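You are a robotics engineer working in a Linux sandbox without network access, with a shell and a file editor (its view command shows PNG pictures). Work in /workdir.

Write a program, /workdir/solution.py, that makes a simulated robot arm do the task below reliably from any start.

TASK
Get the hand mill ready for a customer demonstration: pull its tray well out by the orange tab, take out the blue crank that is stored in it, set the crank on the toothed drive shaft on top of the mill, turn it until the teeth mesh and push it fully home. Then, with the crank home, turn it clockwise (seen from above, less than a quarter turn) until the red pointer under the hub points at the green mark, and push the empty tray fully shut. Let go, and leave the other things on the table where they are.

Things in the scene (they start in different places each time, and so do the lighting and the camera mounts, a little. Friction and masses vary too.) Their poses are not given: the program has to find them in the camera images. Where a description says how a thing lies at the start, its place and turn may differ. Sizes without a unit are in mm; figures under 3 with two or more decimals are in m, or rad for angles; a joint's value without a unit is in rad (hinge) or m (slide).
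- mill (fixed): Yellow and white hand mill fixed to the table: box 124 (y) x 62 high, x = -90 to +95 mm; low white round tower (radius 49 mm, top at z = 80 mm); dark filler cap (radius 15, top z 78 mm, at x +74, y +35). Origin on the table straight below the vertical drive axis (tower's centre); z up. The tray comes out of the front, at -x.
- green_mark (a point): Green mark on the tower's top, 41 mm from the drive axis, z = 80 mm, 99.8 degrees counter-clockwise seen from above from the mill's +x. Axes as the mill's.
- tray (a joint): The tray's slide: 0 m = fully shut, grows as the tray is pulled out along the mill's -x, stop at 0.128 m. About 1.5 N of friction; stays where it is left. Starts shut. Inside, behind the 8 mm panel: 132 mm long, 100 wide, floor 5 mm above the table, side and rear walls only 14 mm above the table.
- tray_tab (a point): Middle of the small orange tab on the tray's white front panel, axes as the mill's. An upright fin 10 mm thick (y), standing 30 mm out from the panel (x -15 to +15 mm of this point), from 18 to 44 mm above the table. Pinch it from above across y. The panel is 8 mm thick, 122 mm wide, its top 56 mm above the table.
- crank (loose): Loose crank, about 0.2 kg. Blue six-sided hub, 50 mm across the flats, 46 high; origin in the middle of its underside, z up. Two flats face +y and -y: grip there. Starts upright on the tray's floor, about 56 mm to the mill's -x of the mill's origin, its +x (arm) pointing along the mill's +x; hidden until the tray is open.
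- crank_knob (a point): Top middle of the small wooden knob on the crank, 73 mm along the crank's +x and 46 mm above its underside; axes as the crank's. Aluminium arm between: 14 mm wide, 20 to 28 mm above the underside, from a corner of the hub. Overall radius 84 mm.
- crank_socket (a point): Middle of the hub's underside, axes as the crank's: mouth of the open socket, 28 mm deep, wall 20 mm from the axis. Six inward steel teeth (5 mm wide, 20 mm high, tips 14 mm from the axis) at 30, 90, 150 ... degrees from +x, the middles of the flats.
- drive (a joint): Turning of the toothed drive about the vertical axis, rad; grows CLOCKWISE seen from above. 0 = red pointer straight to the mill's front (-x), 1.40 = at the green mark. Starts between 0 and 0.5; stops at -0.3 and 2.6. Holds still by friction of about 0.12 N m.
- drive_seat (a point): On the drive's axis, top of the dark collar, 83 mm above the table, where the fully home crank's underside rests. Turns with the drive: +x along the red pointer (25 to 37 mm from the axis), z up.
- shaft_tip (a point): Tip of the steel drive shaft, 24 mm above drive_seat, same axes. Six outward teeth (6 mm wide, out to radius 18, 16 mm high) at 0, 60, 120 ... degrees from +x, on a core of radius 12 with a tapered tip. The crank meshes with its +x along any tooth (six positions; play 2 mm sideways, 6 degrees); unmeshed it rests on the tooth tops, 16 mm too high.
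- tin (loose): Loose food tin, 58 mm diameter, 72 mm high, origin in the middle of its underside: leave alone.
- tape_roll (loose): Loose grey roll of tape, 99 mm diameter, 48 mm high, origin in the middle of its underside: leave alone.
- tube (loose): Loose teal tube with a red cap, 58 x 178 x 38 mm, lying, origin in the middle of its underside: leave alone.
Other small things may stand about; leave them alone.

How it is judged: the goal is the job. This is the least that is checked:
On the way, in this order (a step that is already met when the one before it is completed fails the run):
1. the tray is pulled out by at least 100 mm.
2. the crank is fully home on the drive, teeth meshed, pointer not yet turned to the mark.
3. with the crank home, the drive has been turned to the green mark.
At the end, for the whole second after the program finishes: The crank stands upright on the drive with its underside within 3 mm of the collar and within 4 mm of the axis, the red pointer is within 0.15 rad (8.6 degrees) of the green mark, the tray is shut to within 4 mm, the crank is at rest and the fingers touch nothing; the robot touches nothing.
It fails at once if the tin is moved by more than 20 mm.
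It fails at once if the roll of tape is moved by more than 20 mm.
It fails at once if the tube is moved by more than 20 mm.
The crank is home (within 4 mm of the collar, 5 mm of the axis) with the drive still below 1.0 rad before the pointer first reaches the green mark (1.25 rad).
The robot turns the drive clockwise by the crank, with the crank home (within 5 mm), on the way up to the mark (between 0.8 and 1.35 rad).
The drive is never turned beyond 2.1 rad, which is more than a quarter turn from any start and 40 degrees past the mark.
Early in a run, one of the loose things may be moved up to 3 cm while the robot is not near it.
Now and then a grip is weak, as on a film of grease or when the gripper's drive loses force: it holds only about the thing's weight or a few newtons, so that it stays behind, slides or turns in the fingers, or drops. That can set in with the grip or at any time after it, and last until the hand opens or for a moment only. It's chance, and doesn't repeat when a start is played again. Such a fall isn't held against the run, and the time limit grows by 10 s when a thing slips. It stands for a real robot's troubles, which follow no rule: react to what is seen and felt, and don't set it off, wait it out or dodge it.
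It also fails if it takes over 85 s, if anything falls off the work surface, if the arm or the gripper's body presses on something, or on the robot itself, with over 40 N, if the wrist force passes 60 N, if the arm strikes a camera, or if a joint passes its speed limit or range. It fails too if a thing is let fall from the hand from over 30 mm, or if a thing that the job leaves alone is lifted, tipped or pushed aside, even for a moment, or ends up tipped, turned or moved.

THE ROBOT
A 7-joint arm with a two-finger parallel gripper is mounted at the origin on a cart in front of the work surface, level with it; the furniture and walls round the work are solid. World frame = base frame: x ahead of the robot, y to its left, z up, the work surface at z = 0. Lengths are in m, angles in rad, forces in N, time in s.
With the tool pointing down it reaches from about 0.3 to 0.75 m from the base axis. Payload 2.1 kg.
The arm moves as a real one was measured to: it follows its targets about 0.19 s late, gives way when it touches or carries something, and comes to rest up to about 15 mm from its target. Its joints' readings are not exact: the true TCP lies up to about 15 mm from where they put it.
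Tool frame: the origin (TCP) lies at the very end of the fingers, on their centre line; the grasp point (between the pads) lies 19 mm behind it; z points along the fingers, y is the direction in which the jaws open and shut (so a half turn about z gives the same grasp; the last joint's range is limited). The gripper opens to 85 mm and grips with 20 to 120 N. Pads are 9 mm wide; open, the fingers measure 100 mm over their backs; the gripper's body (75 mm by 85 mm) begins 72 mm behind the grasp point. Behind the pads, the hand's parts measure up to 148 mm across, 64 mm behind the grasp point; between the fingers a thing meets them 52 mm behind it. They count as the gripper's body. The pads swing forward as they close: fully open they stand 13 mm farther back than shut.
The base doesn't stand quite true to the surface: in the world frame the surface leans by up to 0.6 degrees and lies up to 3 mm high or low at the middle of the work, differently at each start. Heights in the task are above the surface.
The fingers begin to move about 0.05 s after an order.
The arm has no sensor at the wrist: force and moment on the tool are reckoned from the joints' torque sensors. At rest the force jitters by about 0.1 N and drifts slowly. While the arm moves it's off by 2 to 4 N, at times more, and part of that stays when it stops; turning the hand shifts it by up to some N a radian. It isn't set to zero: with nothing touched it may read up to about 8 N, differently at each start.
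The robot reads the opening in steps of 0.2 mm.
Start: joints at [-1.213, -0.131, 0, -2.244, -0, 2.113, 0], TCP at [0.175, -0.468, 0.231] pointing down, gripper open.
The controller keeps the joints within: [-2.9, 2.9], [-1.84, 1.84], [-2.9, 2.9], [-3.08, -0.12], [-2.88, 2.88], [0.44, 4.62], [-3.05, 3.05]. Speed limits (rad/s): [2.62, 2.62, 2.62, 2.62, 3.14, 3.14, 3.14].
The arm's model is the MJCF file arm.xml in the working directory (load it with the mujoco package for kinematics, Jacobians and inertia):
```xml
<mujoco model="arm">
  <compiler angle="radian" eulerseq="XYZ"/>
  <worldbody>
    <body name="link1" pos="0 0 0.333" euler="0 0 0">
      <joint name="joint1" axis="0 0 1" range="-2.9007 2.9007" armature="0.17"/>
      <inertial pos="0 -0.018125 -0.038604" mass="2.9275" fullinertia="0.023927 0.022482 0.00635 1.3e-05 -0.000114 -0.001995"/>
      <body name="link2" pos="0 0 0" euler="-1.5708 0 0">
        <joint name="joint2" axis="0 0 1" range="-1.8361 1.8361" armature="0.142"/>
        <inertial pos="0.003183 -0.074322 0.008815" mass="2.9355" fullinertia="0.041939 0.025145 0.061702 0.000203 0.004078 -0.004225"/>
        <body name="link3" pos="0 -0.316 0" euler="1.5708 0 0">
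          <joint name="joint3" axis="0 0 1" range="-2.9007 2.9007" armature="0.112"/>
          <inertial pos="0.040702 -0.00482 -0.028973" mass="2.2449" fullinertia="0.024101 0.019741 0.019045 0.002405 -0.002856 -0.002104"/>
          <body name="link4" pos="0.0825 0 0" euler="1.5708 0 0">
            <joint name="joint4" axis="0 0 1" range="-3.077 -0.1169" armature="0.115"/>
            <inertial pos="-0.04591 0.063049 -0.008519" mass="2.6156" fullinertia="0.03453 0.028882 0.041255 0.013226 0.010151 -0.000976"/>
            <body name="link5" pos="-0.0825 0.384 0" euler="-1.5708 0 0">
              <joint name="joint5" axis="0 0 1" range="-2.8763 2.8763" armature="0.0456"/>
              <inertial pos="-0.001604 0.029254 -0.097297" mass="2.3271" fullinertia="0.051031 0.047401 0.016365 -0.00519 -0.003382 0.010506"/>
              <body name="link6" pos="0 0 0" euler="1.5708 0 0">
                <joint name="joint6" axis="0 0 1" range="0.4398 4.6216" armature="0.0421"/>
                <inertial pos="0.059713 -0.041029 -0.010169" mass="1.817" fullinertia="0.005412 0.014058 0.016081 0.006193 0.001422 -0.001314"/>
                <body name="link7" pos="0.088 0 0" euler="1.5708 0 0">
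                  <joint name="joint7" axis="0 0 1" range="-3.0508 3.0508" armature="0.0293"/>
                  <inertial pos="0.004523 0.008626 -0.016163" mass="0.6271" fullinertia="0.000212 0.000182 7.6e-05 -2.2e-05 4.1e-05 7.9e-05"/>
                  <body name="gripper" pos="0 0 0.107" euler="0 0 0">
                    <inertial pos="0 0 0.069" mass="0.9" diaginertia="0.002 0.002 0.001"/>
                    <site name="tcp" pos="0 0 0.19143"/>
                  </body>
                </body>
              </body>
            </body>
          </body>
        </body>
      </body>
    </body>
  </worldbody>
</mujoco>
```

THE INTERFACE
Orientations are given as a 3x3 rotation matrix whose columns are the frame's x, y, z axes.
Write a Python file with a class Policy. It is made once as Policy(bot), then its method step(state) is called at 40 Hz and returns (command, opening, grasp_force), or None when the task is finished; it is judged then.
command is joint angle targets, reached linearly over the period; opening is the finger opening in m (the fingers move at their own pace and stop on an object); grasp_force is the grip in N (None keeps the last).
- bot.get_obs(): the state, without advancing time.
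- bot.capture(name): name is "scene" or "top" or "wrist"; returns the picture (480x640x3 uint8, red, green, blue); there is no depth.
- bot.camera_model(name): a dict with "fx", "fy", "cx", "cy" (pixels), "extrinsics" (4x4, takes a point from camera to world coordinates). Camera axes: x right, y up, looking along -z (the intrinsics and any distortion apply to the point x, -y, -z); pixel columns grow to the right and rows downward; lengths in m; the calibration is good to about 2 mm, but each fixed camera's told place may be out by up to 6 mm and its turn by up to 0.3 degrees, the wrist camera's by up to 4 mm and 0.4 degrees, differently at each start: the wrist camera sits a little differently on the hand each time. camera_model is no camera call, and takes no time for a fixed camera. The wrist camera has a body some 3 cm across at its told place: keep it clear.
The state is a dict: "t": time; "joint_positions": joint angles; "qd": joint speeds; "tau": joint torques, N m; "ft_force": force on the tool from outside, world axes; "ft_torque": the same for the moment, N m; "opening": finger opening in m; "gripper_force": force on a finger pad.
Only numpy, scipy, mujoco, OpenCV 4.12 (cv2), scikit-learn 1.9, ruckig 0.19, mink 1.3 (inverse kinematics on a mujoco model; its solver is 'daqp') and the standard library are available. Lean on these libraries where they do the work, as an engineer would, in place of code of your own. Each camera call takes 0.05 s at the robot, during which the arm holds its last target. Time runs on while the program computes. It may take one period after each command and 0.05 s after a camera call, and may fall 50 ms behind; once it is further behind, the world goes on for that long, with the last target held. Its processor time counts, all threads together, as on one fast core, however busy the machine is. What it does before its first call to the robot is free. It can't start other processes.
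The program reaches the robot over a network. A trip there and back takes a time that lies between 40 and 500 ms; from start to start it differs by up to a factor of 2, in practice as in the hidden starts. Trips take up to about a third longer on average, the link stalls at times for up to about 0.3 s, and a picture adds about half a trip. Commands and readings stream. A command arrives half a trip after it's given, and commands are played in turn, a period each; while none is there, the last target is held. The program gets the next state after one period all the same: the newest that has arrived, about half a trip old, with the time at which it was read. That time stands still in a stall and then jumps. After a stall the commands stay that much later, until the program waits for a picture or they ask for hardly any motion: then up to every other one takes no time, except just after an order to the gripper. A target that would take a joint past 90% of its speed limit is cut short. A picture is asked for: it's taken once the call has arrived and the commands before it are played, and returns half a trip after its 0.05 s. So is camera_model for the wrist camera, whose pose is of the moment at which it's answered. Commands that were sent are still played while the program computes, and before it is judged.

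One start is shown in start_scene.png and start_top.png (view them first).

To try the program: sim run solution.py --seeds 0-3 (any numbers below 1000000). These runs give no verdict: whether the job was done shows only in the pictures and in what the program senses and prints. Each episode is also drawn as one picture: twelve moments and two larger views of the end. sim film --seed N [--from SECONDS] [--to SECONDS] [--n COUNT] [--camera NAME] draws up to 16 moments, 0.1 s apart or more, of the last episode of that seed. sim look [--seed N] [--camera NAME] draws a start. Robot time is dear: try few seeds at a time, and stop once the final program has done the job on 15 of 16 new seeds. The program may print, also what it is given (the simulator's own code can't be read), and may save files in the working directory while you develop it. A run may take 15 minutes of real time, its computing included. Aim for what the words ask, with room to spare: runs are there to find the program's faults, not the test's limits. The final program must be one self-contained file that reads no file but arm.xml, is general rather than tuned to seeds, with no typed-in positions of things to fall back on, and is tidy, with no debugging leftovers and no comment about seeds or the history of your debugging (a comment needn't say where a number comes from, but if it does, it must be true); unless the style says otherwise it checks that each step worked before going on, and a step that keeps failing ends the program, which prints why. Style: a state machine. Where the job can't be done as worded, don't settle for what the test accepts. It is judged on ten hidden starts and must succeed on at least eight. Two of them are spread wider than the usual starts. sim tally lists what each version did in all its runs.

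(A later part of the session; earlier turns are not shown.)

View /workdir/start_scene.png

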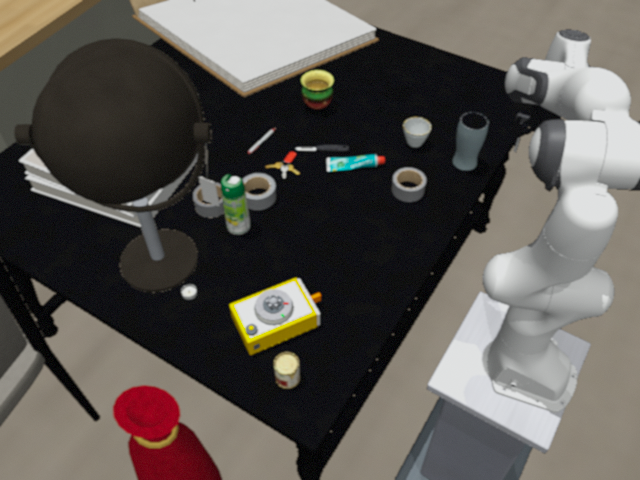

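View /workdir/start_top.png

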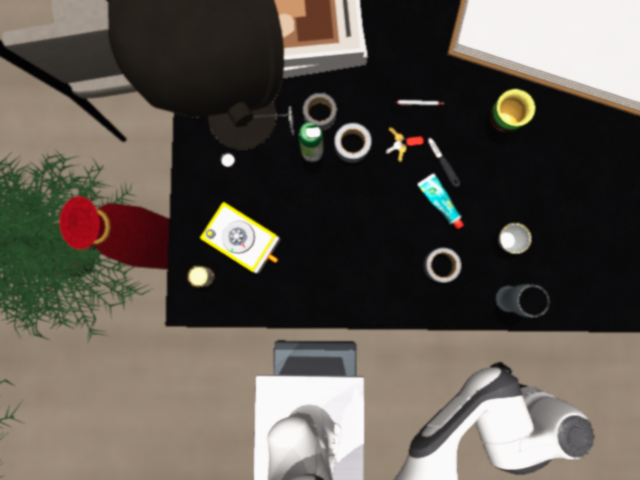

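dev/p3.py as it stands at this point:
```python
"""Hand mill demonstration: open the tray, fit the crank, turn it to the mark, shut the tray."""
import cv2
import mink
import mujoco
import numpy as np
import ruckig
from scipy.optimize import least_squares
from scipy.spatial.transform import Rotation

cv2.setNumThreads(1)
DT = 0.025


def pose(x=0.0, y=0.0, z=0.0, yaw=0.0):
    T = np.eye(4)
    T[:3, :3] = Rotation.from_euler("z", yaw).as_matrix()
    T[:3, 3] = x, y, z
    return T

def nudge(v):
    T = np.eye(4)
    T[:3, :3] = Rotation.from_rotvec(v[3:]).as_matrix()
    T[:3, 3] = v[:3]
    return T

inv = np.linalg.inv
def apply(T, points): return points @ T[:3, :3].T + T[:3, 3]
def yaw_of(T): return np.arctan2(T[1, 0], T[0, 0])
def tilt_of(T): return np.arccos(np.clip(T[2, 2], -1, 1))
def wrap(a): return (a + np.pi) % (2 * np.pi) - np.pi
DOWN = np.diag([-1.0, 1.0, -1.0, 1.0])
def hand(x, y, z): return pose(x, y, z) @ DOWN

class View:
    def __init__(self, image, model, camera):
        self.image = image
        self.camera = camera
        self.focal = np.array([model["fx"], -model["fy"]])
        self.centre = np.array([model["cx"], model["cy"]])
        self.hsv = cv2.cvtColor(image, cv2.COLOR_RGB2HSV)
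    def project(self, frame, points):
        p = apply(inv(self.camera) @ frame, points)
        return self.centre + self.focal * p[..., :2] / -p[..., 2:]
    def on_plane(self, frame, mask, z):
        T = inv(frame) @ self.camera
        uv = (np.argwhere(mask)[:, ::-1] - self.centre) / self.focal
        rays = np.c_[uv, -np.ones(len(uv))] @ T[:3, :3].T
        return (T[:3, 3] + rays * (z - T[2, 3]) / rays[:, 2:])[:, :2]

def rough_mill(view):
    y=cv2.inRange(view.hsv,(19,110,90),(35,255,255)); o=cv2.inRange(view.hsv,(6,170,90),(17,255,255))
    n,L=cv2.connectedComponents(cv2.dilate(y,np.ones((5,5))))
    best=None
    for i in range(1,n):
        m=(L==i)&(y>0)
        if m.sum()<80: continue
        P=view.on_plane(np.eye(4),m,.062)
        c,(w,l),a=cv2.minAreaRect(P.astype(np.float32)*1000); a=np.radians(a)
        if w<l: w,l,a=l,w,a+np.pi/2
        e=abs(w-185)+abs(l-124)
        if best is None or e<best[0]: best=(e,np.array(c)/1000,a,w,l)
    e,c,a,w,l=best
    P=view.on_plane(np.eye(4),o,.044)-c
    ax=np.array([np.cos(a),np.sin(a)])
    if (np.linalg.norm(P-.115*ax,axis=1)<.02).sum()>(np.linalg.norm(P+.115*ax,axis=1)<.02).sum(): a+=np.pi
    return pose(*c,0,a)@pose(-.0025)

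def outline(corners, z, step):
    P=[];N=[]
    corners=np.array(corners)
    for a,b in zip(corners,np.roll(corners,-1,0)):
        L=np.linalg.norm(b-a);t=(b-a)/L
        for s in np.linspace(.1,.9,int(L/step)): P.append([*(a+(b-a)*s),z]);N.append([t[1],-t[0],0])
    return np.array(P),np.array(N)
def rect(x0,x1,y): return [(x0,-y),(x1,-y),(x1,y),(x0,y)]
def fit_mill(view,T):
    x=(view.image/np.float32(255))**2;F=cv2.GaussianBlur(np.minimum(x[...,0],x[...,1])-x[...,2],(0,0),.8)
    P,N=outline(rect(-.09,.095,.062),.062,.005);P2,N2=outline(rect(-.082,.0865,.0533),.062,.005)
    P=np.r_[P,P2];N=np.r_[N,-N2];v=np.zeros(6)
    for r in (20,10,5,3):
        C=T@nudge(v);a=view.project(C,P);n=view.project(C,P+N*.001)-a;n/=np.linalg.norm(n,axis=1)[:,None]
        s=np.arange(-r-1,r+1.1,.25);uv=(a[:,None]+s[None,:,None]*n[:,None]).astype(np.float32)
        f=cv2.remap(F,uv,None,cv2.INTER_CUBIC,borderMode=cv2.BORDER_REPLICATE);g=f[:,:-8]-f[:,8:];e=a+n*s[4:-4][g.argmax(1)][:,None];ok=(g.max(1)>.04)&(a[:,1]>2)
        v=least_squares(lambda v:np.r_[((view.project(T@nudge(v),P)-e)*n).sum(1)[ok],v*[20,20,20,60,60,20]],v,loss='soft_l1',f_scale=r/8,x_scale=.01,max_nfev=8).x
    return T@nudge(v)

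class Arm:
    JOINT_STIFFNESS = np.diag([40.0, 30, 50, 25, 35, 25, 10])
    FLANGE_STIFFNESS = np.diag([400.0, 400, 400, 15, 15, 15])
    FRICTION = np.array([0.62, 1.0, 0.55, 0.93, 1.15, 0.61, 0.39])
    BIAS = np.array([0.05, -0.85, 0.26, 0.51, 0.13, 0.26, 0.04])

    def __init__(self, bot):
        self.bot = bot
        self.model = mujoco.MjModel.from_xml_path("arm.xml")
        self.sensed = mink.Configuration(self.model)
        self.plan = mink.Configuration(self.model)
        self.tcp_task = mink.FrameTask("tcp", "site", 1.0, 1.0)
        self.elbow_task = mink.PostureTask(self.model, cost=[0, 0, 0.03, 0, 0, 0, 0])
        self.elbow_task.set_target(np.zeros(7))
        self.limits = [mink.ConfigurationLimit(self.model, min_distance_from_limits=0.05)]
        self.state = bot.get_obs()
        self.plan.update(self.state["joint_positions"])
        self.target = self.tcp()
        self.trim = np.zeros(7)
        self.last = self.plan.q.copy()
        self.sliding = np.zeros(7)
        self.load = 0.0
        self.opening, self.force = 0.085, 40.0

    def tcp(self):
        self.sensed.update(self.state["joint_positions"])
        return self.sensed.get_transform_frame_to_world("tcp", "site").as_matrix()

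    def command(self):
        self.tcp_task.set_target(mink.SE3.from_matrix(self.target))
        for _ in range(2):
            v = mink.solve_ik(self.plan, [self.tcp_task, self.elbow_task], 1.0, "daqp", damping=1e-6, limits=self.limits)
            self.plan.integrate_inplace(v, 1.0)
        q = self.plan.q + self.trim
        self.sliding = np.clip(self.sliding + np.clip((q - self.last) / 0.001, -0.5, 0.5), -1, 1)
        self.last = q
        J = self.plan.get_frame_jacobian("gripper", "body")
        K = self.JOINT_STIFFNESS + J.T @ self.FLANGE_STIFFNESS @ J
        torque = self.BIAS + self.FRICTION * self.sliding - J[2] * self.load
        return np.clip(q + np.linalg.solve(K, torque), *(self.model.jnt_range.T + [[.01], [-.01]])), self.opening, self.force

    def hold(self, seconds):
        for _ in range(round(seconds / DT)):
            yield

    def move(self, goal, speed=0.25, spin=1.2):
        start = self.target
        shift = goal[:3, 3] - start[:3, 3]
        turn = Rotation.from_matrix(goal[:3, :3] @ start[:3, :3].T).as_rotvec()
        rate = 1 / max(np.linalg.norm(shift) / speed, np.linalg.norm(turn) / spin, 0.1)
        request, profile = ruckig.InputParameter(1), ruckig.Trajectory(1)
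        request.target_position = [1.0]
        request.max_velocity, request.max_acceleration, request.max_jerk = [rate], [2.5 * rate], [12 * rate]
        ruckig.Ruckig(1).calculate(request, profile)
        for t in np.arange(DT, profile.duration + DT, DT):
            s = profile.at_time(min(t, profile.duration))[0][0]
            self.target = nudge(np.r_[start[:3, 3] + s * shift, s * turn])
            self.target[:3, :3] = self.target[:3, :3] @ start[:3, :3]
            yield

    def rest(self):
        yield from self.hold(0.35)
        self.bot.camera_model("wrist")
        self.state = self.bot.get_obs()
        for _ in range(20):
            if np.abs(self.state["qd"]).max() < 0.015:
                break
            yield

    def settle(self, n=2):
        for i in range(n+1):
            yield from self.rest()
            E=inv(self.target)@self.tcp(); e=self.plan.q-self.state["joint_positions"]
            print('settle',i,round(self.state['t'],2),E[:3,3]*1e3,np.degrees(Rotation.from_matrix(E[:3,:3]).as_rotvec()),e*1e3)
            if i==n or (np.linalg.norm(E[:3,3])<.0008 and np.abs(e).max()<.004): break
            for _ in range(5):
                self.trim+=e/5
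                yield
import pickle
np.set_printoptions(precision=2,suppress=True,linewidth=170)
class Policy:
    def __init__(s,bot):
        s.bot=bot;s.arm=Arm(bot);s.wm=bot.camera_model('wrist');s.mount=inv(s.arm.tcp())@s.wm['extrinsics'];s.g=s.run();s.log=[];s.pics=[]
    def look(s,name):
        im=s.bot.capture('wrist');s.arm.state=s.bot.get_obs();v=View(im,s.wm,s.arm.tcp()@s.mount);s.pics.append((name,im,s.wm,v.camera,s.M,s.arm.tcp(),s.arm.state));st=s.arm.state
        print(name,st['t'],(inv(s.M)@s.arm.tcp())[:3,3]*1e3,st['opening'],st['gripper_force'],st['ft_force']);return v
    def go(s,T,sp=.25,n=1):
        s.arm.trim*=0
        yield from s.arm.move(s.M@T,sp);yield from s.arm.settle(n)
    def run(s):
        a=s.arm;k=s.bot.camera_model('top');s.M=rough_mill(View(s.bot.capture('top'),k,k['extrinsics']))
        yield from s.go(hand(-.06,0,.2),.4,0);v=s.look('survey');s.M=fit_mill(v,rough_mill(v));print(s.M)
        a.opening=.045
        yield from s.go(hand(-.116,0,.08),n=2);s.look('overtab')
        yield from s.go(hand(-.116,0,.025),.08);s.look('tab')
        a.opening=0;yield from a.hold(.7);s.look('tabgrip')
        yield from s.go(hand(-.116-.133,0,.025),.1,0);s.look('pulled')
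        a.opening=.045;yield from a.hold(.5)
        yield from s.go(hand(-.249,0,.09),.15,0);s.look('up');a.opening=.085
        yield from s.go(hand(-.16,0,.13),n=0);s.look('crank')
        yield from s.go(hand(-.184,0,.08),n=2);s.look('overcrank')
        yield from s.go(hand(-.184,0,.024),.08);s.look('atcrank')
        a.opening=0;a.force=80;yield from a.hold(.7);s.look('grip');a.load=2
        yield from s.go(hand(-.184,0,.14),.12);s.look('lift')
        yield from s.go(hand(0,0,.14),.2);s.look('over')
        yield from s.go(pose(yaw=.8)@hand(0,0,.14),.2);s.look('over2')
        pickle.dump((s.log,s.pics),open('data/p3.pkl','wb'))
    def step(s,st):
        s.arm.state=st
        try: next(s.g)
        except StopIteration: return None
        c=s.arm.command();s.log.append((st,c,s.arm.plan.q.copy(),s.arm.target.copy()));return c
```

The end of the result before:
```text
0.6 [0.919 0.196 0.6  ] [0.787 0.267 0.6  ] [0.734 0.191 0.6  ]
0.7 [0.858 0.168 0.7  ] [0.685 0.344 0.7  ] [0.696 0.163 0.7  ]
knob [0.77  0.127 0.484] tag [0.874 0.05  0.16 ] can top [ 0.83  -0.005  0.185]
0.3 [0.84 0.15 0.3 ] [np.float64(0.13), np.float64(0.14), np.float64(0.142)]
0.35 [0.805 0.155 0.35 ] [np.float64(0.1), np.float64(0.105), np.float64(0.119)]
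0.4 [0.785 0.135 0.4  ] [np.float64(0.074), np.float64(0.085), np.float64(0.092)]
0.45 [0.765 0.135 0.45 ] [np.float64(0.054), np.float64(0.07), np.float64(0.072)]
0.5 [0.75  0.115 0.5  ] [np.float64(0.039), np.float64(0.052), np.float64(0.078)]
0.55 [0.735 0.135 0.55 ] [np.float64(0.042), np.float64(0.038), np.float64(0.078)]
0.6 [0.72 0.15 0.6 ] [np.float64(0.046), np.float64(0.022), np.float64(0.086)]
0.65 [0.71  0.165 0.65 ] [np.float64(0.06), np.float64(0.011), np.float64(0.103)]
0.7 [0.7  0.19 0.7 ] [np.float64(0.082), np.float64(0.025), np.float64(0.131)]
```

```bash
cd /workdir; cat > solution.py <<'E'
"""Gets the hand mill ready: tray out, crank onto the drive, pointer to the mark, tray shut.

The program is a state machine (class Policy). Each state is a generator that yields once per
control period and returns the next state. Poses are 4x4 matrices; units are m, rad, N and s.

The top camera finds the mill roughly. All else is measured with the wrist camera, in the frame
that the joint readings define, and the crank is lined up with the shaft from pictures that show
both, so that the errors of the readings and of the camera's mount drop out.
"""
from collections import Counter

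import cv2
import mink
import mujoco
import numpy as np
import ruckig
from numpy.linalg import inv, norm
from scipy.optimize import least_squares
from scipy.spatial.transform import Rotation

cv2.setNumThreads(1)

PERIOD = 0.025

# The mill, in its own frame. Rectangles are (least x, greatest x, half width).
BOX, BOX_TOP = (-0.090, 0.095, 0.062), 0.062
WHITE_PLATE = (-0.082, 0.0865, 0.0533)
TAB_END, TAB_TOP = -0.128, 0.044
TRAY_TRAVEL, TRAY_FLOOR = 0.128, 0.005
STORED_X = -0.056
SEAT, SHAFT_TIP = 0.083, 0.107
MARK = 1.40
TOOTH_PITCH = np.pi / 3
TOOTH_PLAY = np.radians(6)

# The crank, in its own frame.
HUB_RADIUS, HUB_TOP = 0.025 / np.cos(np.pi / 6), 0.046
DISC_RADIUS = 0.0228
ARM_HALF_WIDTH, ARM_TOP = 0.007, 0.027
KNOB_X, KNOB_RADIUS = 0.073, 0.0095
CRANK_WEIGHT = 2.0

# The hand.
WIDE_OPEN, HUB_OPENING, TAB_OPENING = 0.085, 0.072, 0.040
HUB_FORCE, TAB_FORCE, LIGHT_FORCE = 90.0, 50.0, 20.0
WRIST_TURN_LIMIT = 2.9
CONTACT_LIMIT = 25.0

# Heights above the table: of the TCP when crossing the mill, of the crank when carried.
CROSSING_HEIGHT = 0.145
CARRY_HEIGHT = SHAFT_TIP + 0.012


class Failure(Exception):
    """The job can't go on."""


# ---------------------------------------------------------------------------------- geometry

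def pose(x=0.0, y=0.0, z=0.0, yaw=0.0):
    return from_vector([x, y, z, 0.0, 0.0, yaw])


def from_vector(v):
    """Pose from a translation and a rotation vector."""
    T = np.eye(4)
    T[:3, :3] = cv2.Rodrigues(np.array(v[3:], float))[0]
    T[:3, 3] = v[:3]
    return T


def hand(x, y, z):
    """Tool pointing down at a point, jaws across y, camera on the +x side."""
    return pose(x, y, z) @ np.diag([-1.0, 1.0, -1.0, 1.0])


def apply(T, points):
    return points @ T[:3, :3].T + T[:3, 3]


def wrap(angle, period=2 * np.pi):
    return (angle + period / 2) % period - period / 2


def yaw_of(T):
    return np.arctan2(T[1, 0], T[0, 0])


def tilt_of(T):
    return np.arccos(min(abs(T[2, 2]), 1.0))


def gap(A, B):
    """Distance and angle between two poses."""
    D = inv(A) @ B
    return norm(D[:3, 3]), Rotation.from_matrix(D[:3, :3]).magnitude()


def ring(radius, z, count):
    """Corners of a regular polygon, counter-clockwise from +x."""
    a = np.linspace(0, 2 * np.pi, count, endpoint=False)
    return np.c_[radius * np.cos(a), radius * np.sin(a), np.full(count, z)]


def rectangle(x0, x1, y, z):
    return np.array([(x0, -y, z), (x1, -y, z), (x1, y, z), (x0, y, z)])


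def along(corners, spacing):
    """Points on the sides of a closed polygon, and the sides' directions there."""
    points, tangents = [], []
    for a, b in zip(corners, np.roll(corners, -1, axis=0)):
        count = max(1, int(norm(b - a) / spacing))
        points.append(a + np.outer((np.arange(count) + 1) / (count + 1), b - a))
        tangents.append(np.tile((b - a) / norm(b - a), (count, 1)))
    return np.vstack(points), np.vstack(tangents)


HUB_CORNERS = np.vstack([ring(HUB_RADIUS, 0.0, 6), ring(HUB_RADIUS, HUB_TOP, 6)])
HUB_GRIP = hand(0.004, 0.0, 0.012)


# ------------------------------------------------------------------------------------ vision

# Ranges of hue, saturation and value.
YELLOW = (19, 110, 70), (35, 255, 255)
ORANGE = (5, 130, 70), (18, 255, 255)
ORANGE_IN_GLARE = (5, 110, 90), (32, 255, 255)
BLUE = (95, 100, 35), (128, 255, 255)
RED = ((0, 110, 50), (5, 255, 255)), ((172, 110, 50), (180, 255, 255))


class View:
    """A picture and the pose of the camera that took it."""

    def __init__(self, image, model, camera):
        self.camera = camera
        self.focal = np.array([model["fx"], -model["fy"]])
        self.centre = np.array([model["cx"], model["cy"]])
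        self.hsv = cv2.cvtColor(image, cv2.COLOR_RGB2HSV)
        self.light = np.square(image / np.float32(255))

    def mask(self, colour):
        return cv2.inRange(self.hsv, *colour)

    def project(self, frame, points):
        p = apply(inv(self.camera) @ frame, points)
        return self.centre + self.focal * p[..., :2] / -p[..., 2:]

    def rays(self, pixels):
        """World directions through the pixels, of unit depth."""
        return np.c_[(pixels - self.centre) / self.focal, -np.ones(len(pixels))] @ self.camera[:3, :3].T

    def on_plane(self, frame, mask, z):
        """The x and y, in the frame, of the mask's pixels if they lie at height z."""
        origin = apply(inv(frame), self.camera[:3, 3])
        rays = self.rays(np.argwhere(mask)[:, ::-1]) @ frame[:3, :3]
        return (origin + rays * (z - origin[2]) / rays[:, 2:])[:, :2]

    def across(self, frame, points, tangents, offsets):
        """Pixels of edge points, normals to their right, and the light along those normals."""
        pixels = self.project(frame, points)
        normals = (self.project(frame, points + 1e-3 * tangents) - pixels)[:, ::-1] * (-1, 1)
        normals /= norm(normals, axis=1, keepdims=True)
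        grid = (pixels[:, None] + offsets[:, None] * normals[:, None]).astype(np.float32)
        return pixels, normals, cv2.remap(self.light, grid, None, cv2.INTER_LINEAR, borderValue=(np.nan,) * 3)


def blobs(mask, join, least):
    """The mask's groups of pixels that have at least the given size, largest first."""
    _, labels, stats, _ = cv2.connectedComponentsWithStats(cv2.dilate(mask, np.ones((join, join))))
    order = 1 + np.argsort(-stats[1:, cv2.CC_STAT_AREA])
    return [mask * (labels == i) for i in order[:8] if stats[i, cv2.CC_STAT_AREA] >= least]


def fit_edges(view, start, edges, tint, reaches, trust):
    """Fits a pose to colour edges; returns it and the share of the edges that were found.

    edges(pose) gives points and tangents, with the colour on their left; tint(rgb) measures the
    colour; reaches are the search widths in pixels; trust weights staying at the start pose.
    """
    v = np.zeros(6)
    for reach in reaches:
        frame = start @ from_vector(v)
        points, tangents = edges(frame)
        offsets = np.arange(-reach - 1.5, reach + 1.6, 0.25)
        pixels, normals, light = view.across(frame, points, tangents, offsets)
        amount = np.maximum(tint(light), 0)
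        purity = amount / (light.max(axis=2) + 0.01)
        inner, outer = purity[:, :-12], purity[:, 12:]
        is_edge = (inner > 0.25) & (outer < 0.7 * inner)
        fall = np.where(is_edge, cv2.blur(amount[:, 3:-9] - amount[:, 9:-3], (3, 1)), 0)
        found = np.nan_to_num(fall).max(axis=1) > 0.005
        if found.sum() < 20:
            return start, 0.0
        seen = pixels + normals * offsets[6:-6][np.nan_to_num(fall).argmax(axis=1), None]

        def misfit(v):
            return np.sum((view.project(start @ from_vector(v), points) - seen) * normals, axis=1)[found]

        v = least_squares(lambda v: np.r_[misfit(v), trust * v], v, loss="soft_l1",
                          f_scale=reach / 8, x_scale=[0.01] * 3 + [0.1] * 3, max_nfev=6).x
    return start @ from_vector(v), np.sum(np.abs(misfit(v)) < 1.2) / len(points)


def spot_mill(view):
    """Rough pose of the mill from its yellow rim and its tab, or None."""
    length, width = BOX[1] - BOX[0], 2 * BOX[2]
    candidates = []
    for blob in blobs(view.mask(YELLOW), 5, 150):
        points = view.on_plane(np.eye(4), blob, BOX_TOP)
        centre, sides, angle = cv2.minAreaRect(np.float32(points * 1000))
        yaw = np.radians(angle if sides[0] > sides[1] else angle + 90)
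        error = abs(max(sides) / 1000 - length) + abs(min(sides) / 1000 - width)
        candidates.append((error, np.array(centre) / 1000, yaw))
    if not candidates:
        return None
    error, centre, yaw = min(candidates, key=lambda c: c[0])
    if error > 0.06:
        return None

    def tab_pixels(mill):
        points = view.on_plane(mill, view.mask(ORANGE), TAB_TOP)
        return np.sum(norm(points - (TAB_END + 0.012, 0), axis=1) < 0.018)

    return max((pose(*centre, 0, a) @ pose(-(BOX[0] + BOX[1]) / 2) for a in (yaw, yaw + np.pi)), key=tab_pixels)


def fit_mill(view, guess):
    """Pose of the mill from both edges of its yellow rim, or None."""
    outer, outer_tangents = along(rectangle(*BOX, BOX_TOP), 0.006)
    inner, inner_tangents = along(rectangle(*WHITE_PLATE, BOX_TOP)[::-1], 0.006)

    def edges(mill):
        to_camera = apply(inv(mill), view.camera[:3, 3]) - outer
        skyline = np.cross(outer_tangents, to_camera)[:, 2] > 0
        return np.vstack([outer[skyline], inner]), np.vstack([outer_tangents[skyline], inner_tangents])

    mill, share = fit_edges(view, guess, edges, lambda c: np.minimum(c[..., 0], c[..., 1]) - c[..., 2],
                            (16, 6, 3), np.array([30, 30, 60, 120, 120, 20]))
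    return mill if share > 0.15 else None


def guess_hub(view, blob):
    """Rough pose of the hub, up to a sixth of a turn, from its outline and the disc on its top."""
    outline = cv2.convexHull(cv2.findNonZero(blob))
    bare = cv2.fillConvexPoly(np.zeros_like(blob), outline, 255) & ~blob
    size = 2 * int(np.sqrt(cv2.contourArea(outline)) / 16) + 1
    bare = cv2.morphologyEx(bare, cv2.MORPH_OPEN, cv2.getStructuringElement(cv2.MORPH_ELLIPSE, (size, size)))
    contours, _ = cv2.findContours(bare, cv2.RETR_EXTERNAL, cv2.CHAIN_APPROX_NONE)
    disc = max(contours, key=cv2.contourArea, default=())
    if len(disc) < 30:
        return None
    middle, axes, _ = cv2.fitEllipse(disc)
    ray = view.rays(np.array([middle]))[0]
    depth = view.focal[0] * 2 * DISC_RADIUS / max(axes)

    leans = np.radians(np.arange(-48, 49, 8))
    turns = Rotation.from_euler("zxy", np.stack(np.meshgrid(np.radians(np.arange(0, 60, 10)), leans, leans),
                                                axis=-1).reshape(-1, 3)).as_matrix()
    model = np.vstack([HUB_CORNERS, ring(DISC_RADIUS, HUB_TOP, 12)]) - (0, 0, HUB_TOP)
    directions = ring(1.0, 0.0, 24)[:, :2].T
    drawn = view.project(np.eye(4), model @ turns.transpose(0, 2, 1) + view.camera[:3, 3] + depth * ray)
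    drawn = (drawn - middle) @ directions
    drawn = np.hstack([drawn[:, :12].max(axis=1), drawn[:, 12:].max(axis=1)])
    seen = np.hstack([((shape[:, 0] - middle) @ directions).max(axis=0) for shape in (outline, disc)])
    scale = seen.sum() / drawn.sum(axis=1)
    best = np.abs(drawn * scale[:, None] - seen).sum(axis=1).argmin()
    top = np.eye(4)
    top[:3, :3], top[:3, 3] = turns[best], view.camera[:3, 3] + depth / scale[best] * ray
    return top @ pose(z=-HUB_TOP)


def fit_hub(view, guess):
    """Fits the hub's blue outline and the edge of its disc; returns the pose and the share found."""
    disc, disc_tangents = along(ring(DISC_RADIUS / np.cos(np.pi / 40), HUB_TOP, 40)[::-1], 1.0)

    def edges(hub):
        hull = cv2.convexHull(np.float32(view.project(hub, HUB_CORNERS)), clockwise=True, returnPoints=False)
        points, tangents = along(HUB_CORNERS[hull.ravel()], 0.003)
        return np.vstack([points, disc]), np.vstack([tangents, disc_tangents])

    return fit_edges(view, guess, edges, lambda c: c[..., 2] - c[..., 0], (8, 4, 2), np.array([5, 5, 5, 4, 4, 2]))


def arm_evidence(view, crank):
    """How clearly the edges of the arm and the knob show where this pose puts them."""
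    arm = along(rectangle(HUB_RADIUS + 0.003, KNOB_X - KNOB_RADIUS, ARM_HALF_WIDTH, ARM_TOP), 0.003)
    sides = np.abs(arm[1][:, 0]) > 0.5
    knob = along(ring(KNOB_RADIUS, HUB_TOP, 20) + (KNOB_X, 0, 0), 1.0)
    _, _, light = view.across(crank, np.vstack([arm[0][sides], knob[0]]), np.vstack([arm[1][sides], knob[1]]),
                              np.arange(-3.0, 3.1))
    contrast = np.ptp(np.log(light + 0.01), axis=1).max(axis=1)
    return np.mean(np.minimum(np.nan_to_num(contrast), 0.6))


def find_crank(view, expected):
    """Pose of the crank if the top of its hub shows, or None."""
    for blob in blobs(view.mask(BLUE), 9, 500)[:3]:
        guess = guess_hub(view, blob)
        if guess is None:
            continue
        hub, share = fit_hub(view, guess)
        if share < 0.5:
            continue
        options = [hub @ pose(yaw=k * TOOTH_PITCH) for k in range(6)]
        nearest = min(options, key=lambda crank: gap(crank, expected)[1])
        distance, angle = gap(nearest, expected)
        if distance < 0.02 and angle < 0.35:
            return nearest
        return max(options, key=lambda crank: arm_evidence(view, crank))
    return None


def read_tray(view, mill):
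    """How far the tray is out, from the end of its tab, or None."""
    points = view.on_plane(mill, view.mask(ORANGE_IN_GLARE), TAB_TOP)
    x = points[(np.abs(points[:, 1]) < 0.004) & (points[:, 0] < TAB_END + 0.02)
               & (points[:, 0] > TAB_END - TRAY_TRAVEL - 0.01), 0]
    return TAB_END - np.sort(x)[4] if len(x) > 40 else None


def read_drive(view, mill):
    """The drive's angle, from its red pointer, or None."""
    points = view.on_plane(mill, view.mask(RED[0]) | view.mask(RED[1]), SEAT)
    points = points[np.abs(norm(points, axis=1) - 0.032) < 0.008]
    if len(points) < 10:
        return None
    return np.median(np.arctan2(points[:, 1], -points[:, 0]))


# ------------------------------------------------------------------------------------ motion

def wrist_turn(T):
    """About where the last joint stands when the tool points down at this pose."""
    return wrap(np.arctan2(T[1, 3], T[0, 3]) - yaw_of(T))


class Arm:
    """Moves a target pose for the TCP and turns it into joint commands.

    The arm acts as springs on the joints and on the flange, with dry friction in the joints.
    The commands are offset by the stretch that these springs need to overcome the friction.
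    """

    JOINT_STIFFNESS = np.diag([40.0, 30, 50, 25, 35, 25, 10])
    FLANGE_STIFFNESS = np.diag([400.0, 400, 400, 15, 15, 15])
    FRICTION = np.array([0.52, 1.0, 0.55, 0.88, 1.15, 0.59, 0.39])
    STEADY_TORQUE = np.array([0.03, -0.85, 0.26, 0.51, 0.11, 0.23, 0.04])

    def __init__(self, bot):
        self.bot = bot
        model = mujoco.MjModel.from_xml_path("arm.xml")
        self.lowest, self.highest = model.jnt_range.T + [[0.02], [-0.02]]
        self.limits = [mink.ConfigurationLimit(model, min_distance_from_limits=0.07)]
        self.sensed, self.plan = mink.Configuration(model), mink.Configuration(model)
        self.tcp_task = mink.FrameTask("tcp", "site", 1.0, 1.0)
        self.elbow_task = mink.PostureTask(model, cost=[0, 0, 0.03, 0, 0, 0, 0])
        self.elbow_task.set_target(np.zeros(7))
        self.state = bot.get_obs()
        self.plan.update(self.state["joint_positions"])
        self.target = self.tcp()
        self.trim = np.zeros(7)
        self.sliding = np.zeros(7)
        self.load = 0.0
        self.opening, self.force = WIDE_OPEN, TAB_FORCE

    def tcp(self):
        self.sensed.update(self.state["joint_positions"])
        return self.sensed.get_transform_frame_to_world("tcp", "site").as_matrix()

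    def command(self):
        before = self.plan.q.copy()
        self.tcp_task.set_target(mink.SE3.from_matrix(self.target))
        for _ in range(2):
            step = mink.solve_ik(self.plan, [self.tcp_task, self.elbow_task], 1.0, "daqp",
                                 damping=1e-6, limits=self.limits)
            self.plan.integrate_inplace(step, 1.0)
        self.sliding = np.clip(self.sliding + np.clip((self.plan.q - before) / 0.001, -0.5, 0.5), -1, 1)
        J = self.plan.get_frame_jacobian("gripper", "body")
        stiffness = self.JOINT_STIFFNESS + J.T @ self.FLANGE_STIFFNESS @ J
        lift = self.load * self.target[2, :3] @ J[:3]
        torque = self.STEADY_TORQUE + self.FRICTION * self.sliding + lift
        q = self.plan.q + self.trim + np.linalg.solve(stiffness, torque)
        return np.clip(q, self.lowest, self.highest), self.opening, self.force

    def hold(self, seconds):
        for _ in range(round(seconds / PERIOD)):
            yield

    def move(self, goal, speed=0.25, spin=1.3):
        """Moves in a straight line. Backs off and returns False if the hand runs into something."""
        start = self.target
        shift = goal[:3, 3] - start[:3, 3]
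        bearing = np.arctan2(goal[1, 3], goal[0, 3]) - np.arctan2(start[1, 3], start[0, 3])
        turn = bearing - wrist_turn(goal) + wrist_turn(start)
        lean = Rotation.from_matrix((inv(pose(yaw=turn) @ start) @ goal)[:3, :3]).as_rotvec()
        rate = 1 / max(norm(shift) / speed, abs(turn) / spin, norm(lean) / 0.6, 0.1)
        request, profile = ruckig.InputParameter(1), ruckig.Trajectory(1)
        request.target_position = [1.0]
        request.max_velocity, request.max_acceleration, request.max_jerk = [rate], [2.5 * rate], [12 * rate]
        ruckig.Ruckig(1).calculate(request, profile)

        force, trim, pressing = self.state["ft_force"], self.trim, 0
        for t in np.arange(PERIOD, profile.duration + PERIOD, PERIOD):
            s = profile.at_time(min(t, profile.duration))[0][0]
            self.target = pose(yaw=s * turn) @ start @ from_vector(np.r_[0, 0, 0, s * lean])
            self.target[:3, 3] = start[:3, 3] + s * shift
            self.trim = trim * np.exp(-s * norm(shift) / 0.1)
            yield
            pressing = pressing + 1 if norm(self.state["ft_force"] - force) > CONTACT_LIMIT else 0
            if pressing >= 3:
                yield from self.move(self.tcp())
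                return False
        return True

    def rest(self):
        """Waits until the commands given so far are played and the arm stands still."""
        yield from self.hold(0.35)
        self.bot.camera_model("wrist")  # answered only after the commands before it
        self.state = self.bot.get_obs()
        for _ in range(20):
            if np.abs(self.state["qd"]).max() < 0.015:
                break
            yield

    def settle(self, tolerance):
        """In free space, takes out what friction has left between the TCP and its target."""
        yield from self.rest()
        for _ in range(2):
            distance, angle = gap(self.tcp(), self.target)
            if distance < tolerance and angle < 0.015:
                break
            error = self.plan.q - self.state["joint_positions"]
            self.trim = self.trim + np.clip(error, -0.02, 0.02) * (error * self.sliding > 0)
            self.sliding = np.clip(error / 0.001, -1, 1)
            yield from self.rest()

    def close(self, force):
        """Closes the fingers and returns the opening at which they stop."""
        self.opening, self.force = 0.0, force
        for _ in range(60):
            yield
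            if self.state["gripper_force"] > force / 2 or self.state["opening"] < 0.002:
                break
        yield from self.hold(0.2)
        return self.state["opening"]

    def open(self, width):
        self.opening, self.load = width, 0.0
        for _ in range(60):
            yield
            if self.state["opening"] > width - 0.004:
                break


# ----------------------------------------------------------------------------------- the job

class Policy:
    MOST_VISITS = 6

    def __init__(self, bot):
        self.bot = bot
        self.arm = Arm(bot)
        self.wrist_model = bot.camera_model("wrist")
        self.mount = inv(self.arm.tcp()) @ self.wrist_model["extrinsics"]
        self.mill = None      # pose in the world
        self.crank = None     # pose in the mill's frame
        self.held = None      # the crank's pose in the tool's frame
        self.tray = 0.0
        self.drive = 0.0
        self.trouble = "none"
        self.machine = self.run()

    def step(self, state):
        self.arm.state = state
        try:
            next(self.machine)
        except StopIteration:
            return None
        return self.arm.command()

    def run(self):
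        state, visits = self.locate_mill, Counter()
        try:
            while state is not None:
                visits[state.__name__] += 1
                if visits[state.__name__] > self.MOST_VISITS:
                    raise Failure(f"{state.__name__} keeps failing (last trouble: {self.trouble})")
                self.report(state.__name__)
                state = yield from state()
            self.report(f"done: pointer at {self.drive:.2f} rad, tray {self.tray * 1000:.1f} mm out")
        except Failure as reason:
            self.report(f"giving up: {reason}")

    def report(self, text):
        print(f"{self.arm.state['t']:5.1f} s  {text}")

    def recover(self, trouble, state):
        self.trouble = trouble
        self.report(f"  {trouble}")
        return state

    # Looking.

    def look(self):
        """Takes a wrist picture once the arm is still."""
        yield from self.arm.hold(0.4)
        image = self.bot.capture("wrist")
        self.arm.state = self.bot.get_obs()
        return View(image, self.wrist_model, self.arm.tcp() @ self.mount)

    def see_mill(self, view):
        mill = fit_mill(view, self.mill)
        if mill is not None:
            self.mill = mill
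        return mill is not None

    def see_crank(self, view, expected):
        crank = find_crank(view, expected)
        if crank is not None:
            self.crank = inv(self.mill) @ crank
        return crank is not None

    def see_held_crank(self, view):
        """Measures the crank in the hand; returns how far it has moved there, or None if it's gone."""
        tcp = self.arm.tcp()
        if not self.holding() or not self.see_crank(view, tcp @ self.held):
            return None
        before, self.held = self.held, inv(tcp) @ self.mill @ self.crank
        return gap(before, self.held)

    def holding(self):
        return 0.040 < self.arm.state["opening"] < 0.060

    def crank_home(self):
        x, y, z = self.crank[:3, 3]
        return np.hypot(x, y) < 0.005 and abs(z - SEAT) < 0.006 and tilt_of(self.crank) < 0.1

    def mesh_yaw(self):
        """The crank's yaw at drive angle 0 in the mesh position that leaves the wrist room to turn."""
        first = self.mill @ pose(yaw=TOOTH_PITCH - self.drive) @ HUB_GRIP
        fits = wrist_turn(first) + MARK + 2 * TOOTH_PLAY - self.drive < WRIST_TURN_LIMIT
        return TOOTH_PITCH if fits else 2 * TOOTH_PITCH

    # Moving, with poses in the mill's frame.

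    def go(self, goal, speed=0.25, spin=1.3):
        return (yield from self.arm.move(self.mill @ goal, speed, spin))

    def go_crank(self, goal, speed, spin=1.3):
        return (yield from self.go(goal @ inv(self.held), speed, spin))

    def rise(self, height, speed=0.2):
        here = inv(self.mill) @ self.arm.target
        if here[2, 3] < height - 0.002:
            yield from self.go(pose(z=height - here[2, 3]) @ here, speed)

    def let_go(self, width):
        """Opens the hand and lifts it clear of the crank."""
        yield from self.arm.open(width)
        yield from self.rise(min(self.crank[2, 3] + HUB_TOP + 0.012, CROSSING_HEIGHT + 0.02))

    def slide_tray(self, goal):
        """Pinches the tab, slides the tray, lets go and rises. Returns whether it held the tab."""
        def at_tab(tray, z):
            return hand(TAB_END + 0.012 - tray, 0.0, z)

        self.arm.opening = TAB_OPENING
        height = (inv(self.mill) @ self.arm.target)[2, 3]
        yield from self.go(at_tab(self.tray, min(height, CROSSING_HEIGHT)))
        yield from self.go(at_tab(self.tray, 0.075))
        yield from self.go(at_tab(self.tray, 0.025), 0.08)
        yield from self.arm.settle(0.004)
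        pinched = 0.004 < (yield from self.arm.close(TAB_FORCE)) < 0.016
        if pinched:
            yield from self.go(at_tab(goal, 0.025), 0.1)
            yield from self.arm.rest()
            yield from self.arm.move(self.arm.tcp())
        yield from self.arm.open(TAB_OPENING)
        yield from self.rise(0.085)
        self.arm.opening = WIDE_OPEN
        return pinched

    # The states.

    def locate_mill(self):
        model = self.bot.camera_model("top")
        self.mill = spot_mill(View(self.bot.capture("top"), model, model["extrinsics"]))
        if self.mill is None:
            return self.recover("the top camera doesn't show the mill", self.locate_mill)
        yield from self.go(hand(-0.055, 0.025, 0.20), 0.4)
        view = yield from self.look()
        rough = spot_mill(view)
        if rough is not None and norm(rough[:3, 3] - self.mill[:3, 3]) < 0.05:
            self.mill = rough
        if not self.see_mill(view):
            return self.recover("the wrist camera doesn't show the mill", self.locate_mill)
        drive, tray = read_drive(view, self.mill), read_tray(view, self.mill)
        if drive is None or tray is None:
            return self.recover("the pointer or the tab doesn't show", self.locate_mill)
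        self.drive, self.tray = drive, tray
        self.crank = pose(STORED_X - TRAY_TRAVEL, 0.0, TRAY_FLOOR)
        return self.open_tray

    def open_tray(self):
        yield from self.slide_tray(TRAY_TRAVEL + 0.007)
        yield from self.go(hand(-0.165, 0.0, 0.13))
        view = yield from self.look()
        self.see_mill(view)
        tray = read_tray(view, self.mill)
        if tray is None:
            raise Failure("the tab doesn't show after the pull")
        self.tray = tray
        if tray < TRAY_TRAVEL - 0.006:
            return self.recover(f"the tray is only {tray * 1000:.0f} mm out", self.open_tray)
        if not self.see_crank(view, self.mill @ self.crank):
            return self.recover("the crank doesn't show in the tray", self.search_crank)
        return self.grasp_crank

    def search_crank(self):
        """Finds a crank that isn't where it was expected."""
        yield from self.let_go(WIDE_OPEN)
        yield from self.rise(CROSSING_HEIGHT)
        yield from self.go(hand(-0.10, 0.04, 0.25))
        view = yield from self.look()
        places = [view.on_plane(self.mill, blob, BOX_TOP).mean(axis=0) for blob in blobs(view.mask(BLUE), 9, 300)]
        if not places:
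            return self.recover("the crank is out of sight", self.search_crank)
        x, y = min(places, key=lambda p: norm(p - self.crank[:2, 3]))
        yield from self.go(hand(x + 0.01, y, 0.17))
        view = yield from self.look()
        self.see_mill(view)
        if not self.see_crank(view, self.mill @ self.crank):
            return self.recover("the crank doesn't lie with its top up", self.search_crank)
        return self.inspect_drive if norm(self.crank[:2, 3]) < 0.01 else self.grasp_crank

    def grasp_crank(self):
        if tilt_of(self.crank) > 0.7:
            raise Failure("the crank has fallen over, and the hand can't set it upright")
        if tilt_of(self.crank) < 0.06:
            self.crank = pose(*self.crank[:3, 3], yaw_of(self.crank))
        grip = self.crank @ HUB_GRIP
        above = pose(z=0.045) @ self.crank @ pose(z=0.01) @ HUB_GRIP
        self.arm.opening = HUB_OPENING
        if gap(self.arm.target, self.mill @ above)[1] > 0.5:
            height = (inv(self.mill) @ self.arm.target)[2, 3]
            yield from self.go(pose(z=max(0.0, min(height, CROSSING_HEIGHT) - above[2, 3])) @ above)
        yield from self.go(above)
        yield from self.go(grip, 0.08)
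        yield from self.arm.settle(0.003)
        if gap(self.arm.tcp(), self.mill @ grip)[0] > 0.008:
            return self.recover("the fingers don't get down beside the hub", self.search_crank)
        yield from self.arm.close(HUB_FORCE)
        self.held = inv(self.arm.tcp()) @ self.mill @ self.crank
        if not self.holding():
            return self.recover("the fingers missed the hub", self.search_crank)
        in_good_mesh = abs(wrap(yaw_of(self.crank) + self.drive - self.mesh_yaw())) < TOOTH_PITCH / 2
        return self.turn_crank if self.crank_home() and in_good_mesh else self.lift_crank

    def lift_crank(self):
        """Lifts the crank a little and checks that it came along."""
        self.arm.load = CRANK_WEIGHT
        yield from self.go_crank(pose(z=0.018) @ self.crank, 0.08)
        resting = self.crank
        slip = self.see_held_crank((yield from self.look()))
        if slip is None:
            return self.recover("the crank has left the hand", self.search_crank)
        if self.crank[2, 3] - resting[2, 3] < 0.010 or tilt_of(inv(resting) @ self.crank) > 0.1:
            self.crank = resting
            return self.recover("the crank slips in the fingers", self.put_down)
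        return self.carry_crank

    def carry_crank(self):
        yield from self.rise(CARRY_HEIGHT + (inv(self.held))[2, 3], 0.18)
        if self.holding():
            yield from self.go_crank(pose(z=CARRY_HEIGHT, yaw=self.mesh_yaw() - self.drive), 0.22)
        if not self.holding():
            return self.recover("the crank has dropped", self.search_crank)
        return self.align_crank

    def align_crank(self):
        """Brings the socket over the shaft, with its teeth over the shaft's gaps."""
        over_shaft = pose(z=CARRY_HEIGHT, yaw=self.mesh_yaw() - self.drive)
        for _ in range(4):
            view = yield from self.look()
            self.see_mill(view)
            slip = self.see_held_crank(view)
            if slip is None:
                return self.recover("the crank has left the hand", self.search_crank)
            if tilt_of(self.held) > 0.6:
                break
            error = inv(over_shaft) @ self.crank
            if norm(error[:2, 3]) < 0.004 and gap(over_shaft, self.crank)[1] < 0.06:
                return self.seat_crank
            yield from self.go_crank(over_shaft, 0.1)
        self.crank = pose(STORED_X - self.tray + 0.004, 0.0, TRAY_FLOOR)
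        yield from self.go(pose(z=CARRY_HEIGHT) @ self.crank @ HUB_GRIP)
        return self.recover("the crank hangs askew in the fingers", self.put_down)

    def put_down(self):
        """Sets the crank down at self.crank and looks at it again, to grip it afresh."""
        self.arm.force, self.arm.load = LIGHT_FORCE, 0.0
        yield from self.go(self.crank @ HUB_GRIP, 0.08)
        yield from self.arm.rest()
        yield from self.let_go(HUB_OPENING)
        view = yield from self.look()
        if not self.see_crank(view, self.mill @ self.crank):
            return self.recover("the crank isn't where it was put", self.search_crank)
        return self.grasp_crank

    def seat_crank(self):
        """Lowers the crank onto the shaft, turns it if it stays on the teeth, and pushes it home."""
        yaw = self.mesh_yaw() - self.drive

        def on_teeth():
            return (inv(self.mill) @ self.arm.tcp() @ self.held)[2, 3] > SEAT + 0.008

        yield from self.go_crank(pose(z=SHAFT_TIP + 0.003, yaw=yaw), 0.05)
        yield from self.arm.settle(0.0015)
        yield from self.go_crank(pose(z=SEAT, yaw=yaw), 0.035)
        self.arm.load = 0.0
        yield from self.arm.rest()
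        searched = on_teeth()
        for offset in (-0.15, 0.15, -0.3, 0.3):
            if not on_teeth():
                break
            yield from self.go_crank(pose(z=SEAT + 0.006, yaw=yaw + offset), 0.05, 0.4)
            yield from self.arm.rest()
        if searched:
            yaw = yaw_of(inv(self.mill) @ self.arm.tcp() @ self.held)
        yield from self.go_crank(pose(z=SEAT - 0.010, yaw=yaw), 0.04)
        view = yield from self.look()
        self.see_mill(view)
        if self.see_held_crank(view) is None:
            return self.recover("the crank has left the hand", self.search_crank)
        if searched or not self.crank_home():
            yield from self.arm.move(self.arm.tcp())
            return self.recover("the crank didn't go straight home", self.inspect_drive)
        return self.turn_crank

    def turn_crank(self):
        """Turns the crank, pressed lightly home, so that the pointer comes to the mark."""
        start = yaw_of(self.crank)
        slack = wrap(start + self.drive, TOOTH_PITCH)
        turn = self.drive - MARK
        turn += np.sign(turn) * TOOTH_PLAY - slack
        centre = pose(*self.crank[:3, 3])
        grip = inv(centre) @ inv(self.mill) @ self.arm.tcp()
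        yield from self.go(centre @ pose(z=-0.004, yaw=turn) @ grip, spin=0.8)
        yield from self.arm.rest()
        yield from self.arm.move(self.arm.tcp())
        self.crank, self.drive = self.crank @ pose(yaw=turn), MARK
        return self.inspect_drive

    def inspect_drive(self):
        """Lets go and looks at the crank, the pointer and the tray, to see what is left to do."""
        yield from self.let_go(HUB_OPENING)
        yield from self.rise(CROSSING_HEIGHT)
        self.arm.opening = WIDE_OPEN
        x, y = np.array([-np.cos(self.drive), np.sin(self.drive)]) * 0.03 + self.mount[:2, 3] * (1, -1)
        yield from self.go(hand(x, y, 0.20))
        view = yield from self.look()
        if not self.see_mill(view):
            return self.recover("the mill doesn't show", self.inspect_drive)
        if not self.see_crank(view, self.mill @ self.crank):
            return self.recover("the crank isn't on the drive", self.search_crank)
        drive, tray = read_drive(view, self.mill), read_tray(view, self.mill)
        self.drive = self.drive if drive is None else drive
        if not self.crank_home():
            return self.recover("the crank isn't home", self.grasp_crank)
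        if drive is None:
            return self.recover("the pointer doesn't show", self.inspect_drive)
        if abs(drive - MARK) > 0.07:
            return self.recover(f"the pointer is at {drive:.2f} rad", self.grasp_crank)
        self.tray = self.tray if tray is None else tray
        return self.shut_tray if self.tray > 0.0025 else None

    def shut_tray(self):
        if (yield from self.slide_tray(-0.007)):
            self.tray = 0.01
        return self.inspect_drive
E
cat > dev/tv.py <<'E'
import sys,pickle,time;sys.path.insert(0,'.')
import solution as S
from solution import *
np.set_printoptions(precision=1,suppress=True,linewidth=170)
def show(T): return f"{T[:3,3]*1e3} {np.degrees(Rotation.from_matrix(T[:3,:3]).as_rotvec())}"
log,pics=pickle.load(open('data/p3.pkl','rb'))
fe=S.fit_edges
def fe2(*a):
    r=fe(*a);print('     share',round(r[1],2),end='');return r
S.fit_edges=fe2
M0=pics[1][4]
for name,im,k,cam,M,tcp,st in pics:
    t=time.process_time();v=View(im,k,cam);print(name,end='');m=fit_mill(v,M0);t1=time.process_time()
    if m is None: m=M0
    c=find_crank(v,np.eye(4));t2=time.process_time()
    print('\n   mill',show(inv(M0)@m),'tray',read_tray(v,m),'drive',read_drive(v,m),'ms',round((t1-t)*1e3),round((t2-t1)*1e3))
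    if c is not None: print('   crank',show(inv(m)@c),' hand',show(inv(tcp@hand(0,0,0))@c),np.array([arm_evidence(v,c@pose(yaw=k*np.pi/3)) for k in range(6)])*10)
E
python dev/tv.py
```

```text
survey     share 0.98
   mill [0. 0. 0.] [-0.  0.  0.] tray 0.001121196111873446 drive 0.268811856953187 ms 21 1
overtab     share 0.43
   mill [2.5 0.6 0.2] [ 0.  -0.   0.3] tray 0.0006929149587017736 drive 0.2767460407338079 ms 19 1
tab     share 0.35
   mill [3.7 0.6 0.6] [-0.  -0.2  0.3] tray 0.0006456011002673734 drive 0.2737906985940559 ms 19 1
tabgrip     share 0.35
   mill [3.7 0.5 0.8] [-0.1 -0.1  0.3] tray 0.00018055967940572293 drive 0.27511371841753285 ms 17 1
pulled     share 0.0     share 0.9
   mill [-0.  0.  0.] [-0. -0. -0.] tray 0.12567240508049243 drive None ms 5 28
   crank [-189.2   -4.2    8.1] [ 13.4  10.3 178.8]  hand [ 56.8  -2.7 -17.2] [ 13.6  10.2 178.7] [2.6 1.6 1.3 0.  1.3 1.3]
up     share 0.0     share 0.98
   mill [-0.  0.  0.] [-0. -0. -0.] tray 0.1271765358291278 drive None ms 5 28
   crank [-186.8    4.7    6. ] [  5.5  -6.6 179.5]  hand [ 63.1   7.  -87.1] [  5.4  -6.8 179.5] [2.6 2.1 1.5 2.2 1.6 1.7]
crank     share 0.34     share 0.93
   mill [ 1.3  1.7 -0.9] [-0.   0.   0.2] tray 0.12919271758111167 drive 0.2773948018318539 ms 17 23
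   crank [-185.2   -0.8    8.3] [ 0.1 -0.5 -0.7]  hand [ -26.9    0.9 -123.1] [ 0.1 -0.4 -0.7] [5.9 1.6 2.6 2.4 3.2 1.7]
overcrank     share 0.18     share 0.96
   mill [ 4.1  1.8 -0.6] [-0.  -0.   0.1] tray 0.13081576072667722 drive None ms 17 24
   crank [-187.1   -1.3    6.9] [ 0.1 -1.  -0.8]  hand [  1.   -0.4 -74.3] [-0.  -1.  -0.8] [6.  1.4 2.7 2.3 3.3 1.6]
atcrank     share 0.0     share 0.95
   mill [-0.  0.  0.] [-0. -0. -0.] tray 0.10689231436881913 drive None ms 5 23
   crank [-182.    -0.1    6.2] [ 0.3 -1.  -0.5]  hand [  2.6   1.7 -19.5] [ 0.3 -1.  -0.5] [6.  1.1 2.2 1.6 1.6 1.8]
grip     share 0.0     share 0.89
   mill [-0.  0.  0.] [-0. -0. -0.] tray 0.1080091700462561 drive None ms 5 24
   crank [-182.5    0.6    6.2] [ 0.3 -1.1 -1. ]  hand [  2.6   3.2 -20.3] [ 0.2 -1.1 -1. ] [6.  1.3 1.8 1.6 2.  1.9]
lift     share 0.26     share 0.88
   mill [ 2.8  1.9 -1.3] [ 0.  -0.  -0.1] tray None drive None ms 15 24
   crank [-183.5    1.6  119.5] [ 0.2 -1.1 -0.8]  hand [  2.7   3.1 -20.3] [ 0.1 -1.1 -0.9] [6.  0.9 1.8 1.5 1.4 1.5]
over     share 0.7     share 0.89
   mill [ 1.4 -1.1  2.1] [0.2 0.3 0.1] tray None drive None ms 13 26
   crank [ -1.7   4.5 117. ] [ 0.1 -1.2 -1.7]  hand [  2.3   3.2 -20.9] [ 0.2 -1.  -1.4] [5.4 1.8 2.  1.2 2.1 1.8]
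over2     share 0.67     share 0.89
   mill [-0.3 -3.3  2.8] [ 0.3 -0.  -0.1] tray None drive None ms 13 26
   crank [  1.3   7.6 116.3] [ 0.3 -0.7 44.6]  hand [  2.4   3.2 -21. ] [ 0.2 -1.  -1.6] [5.5 1.1 2.1 1.7 2.  2.1]
```

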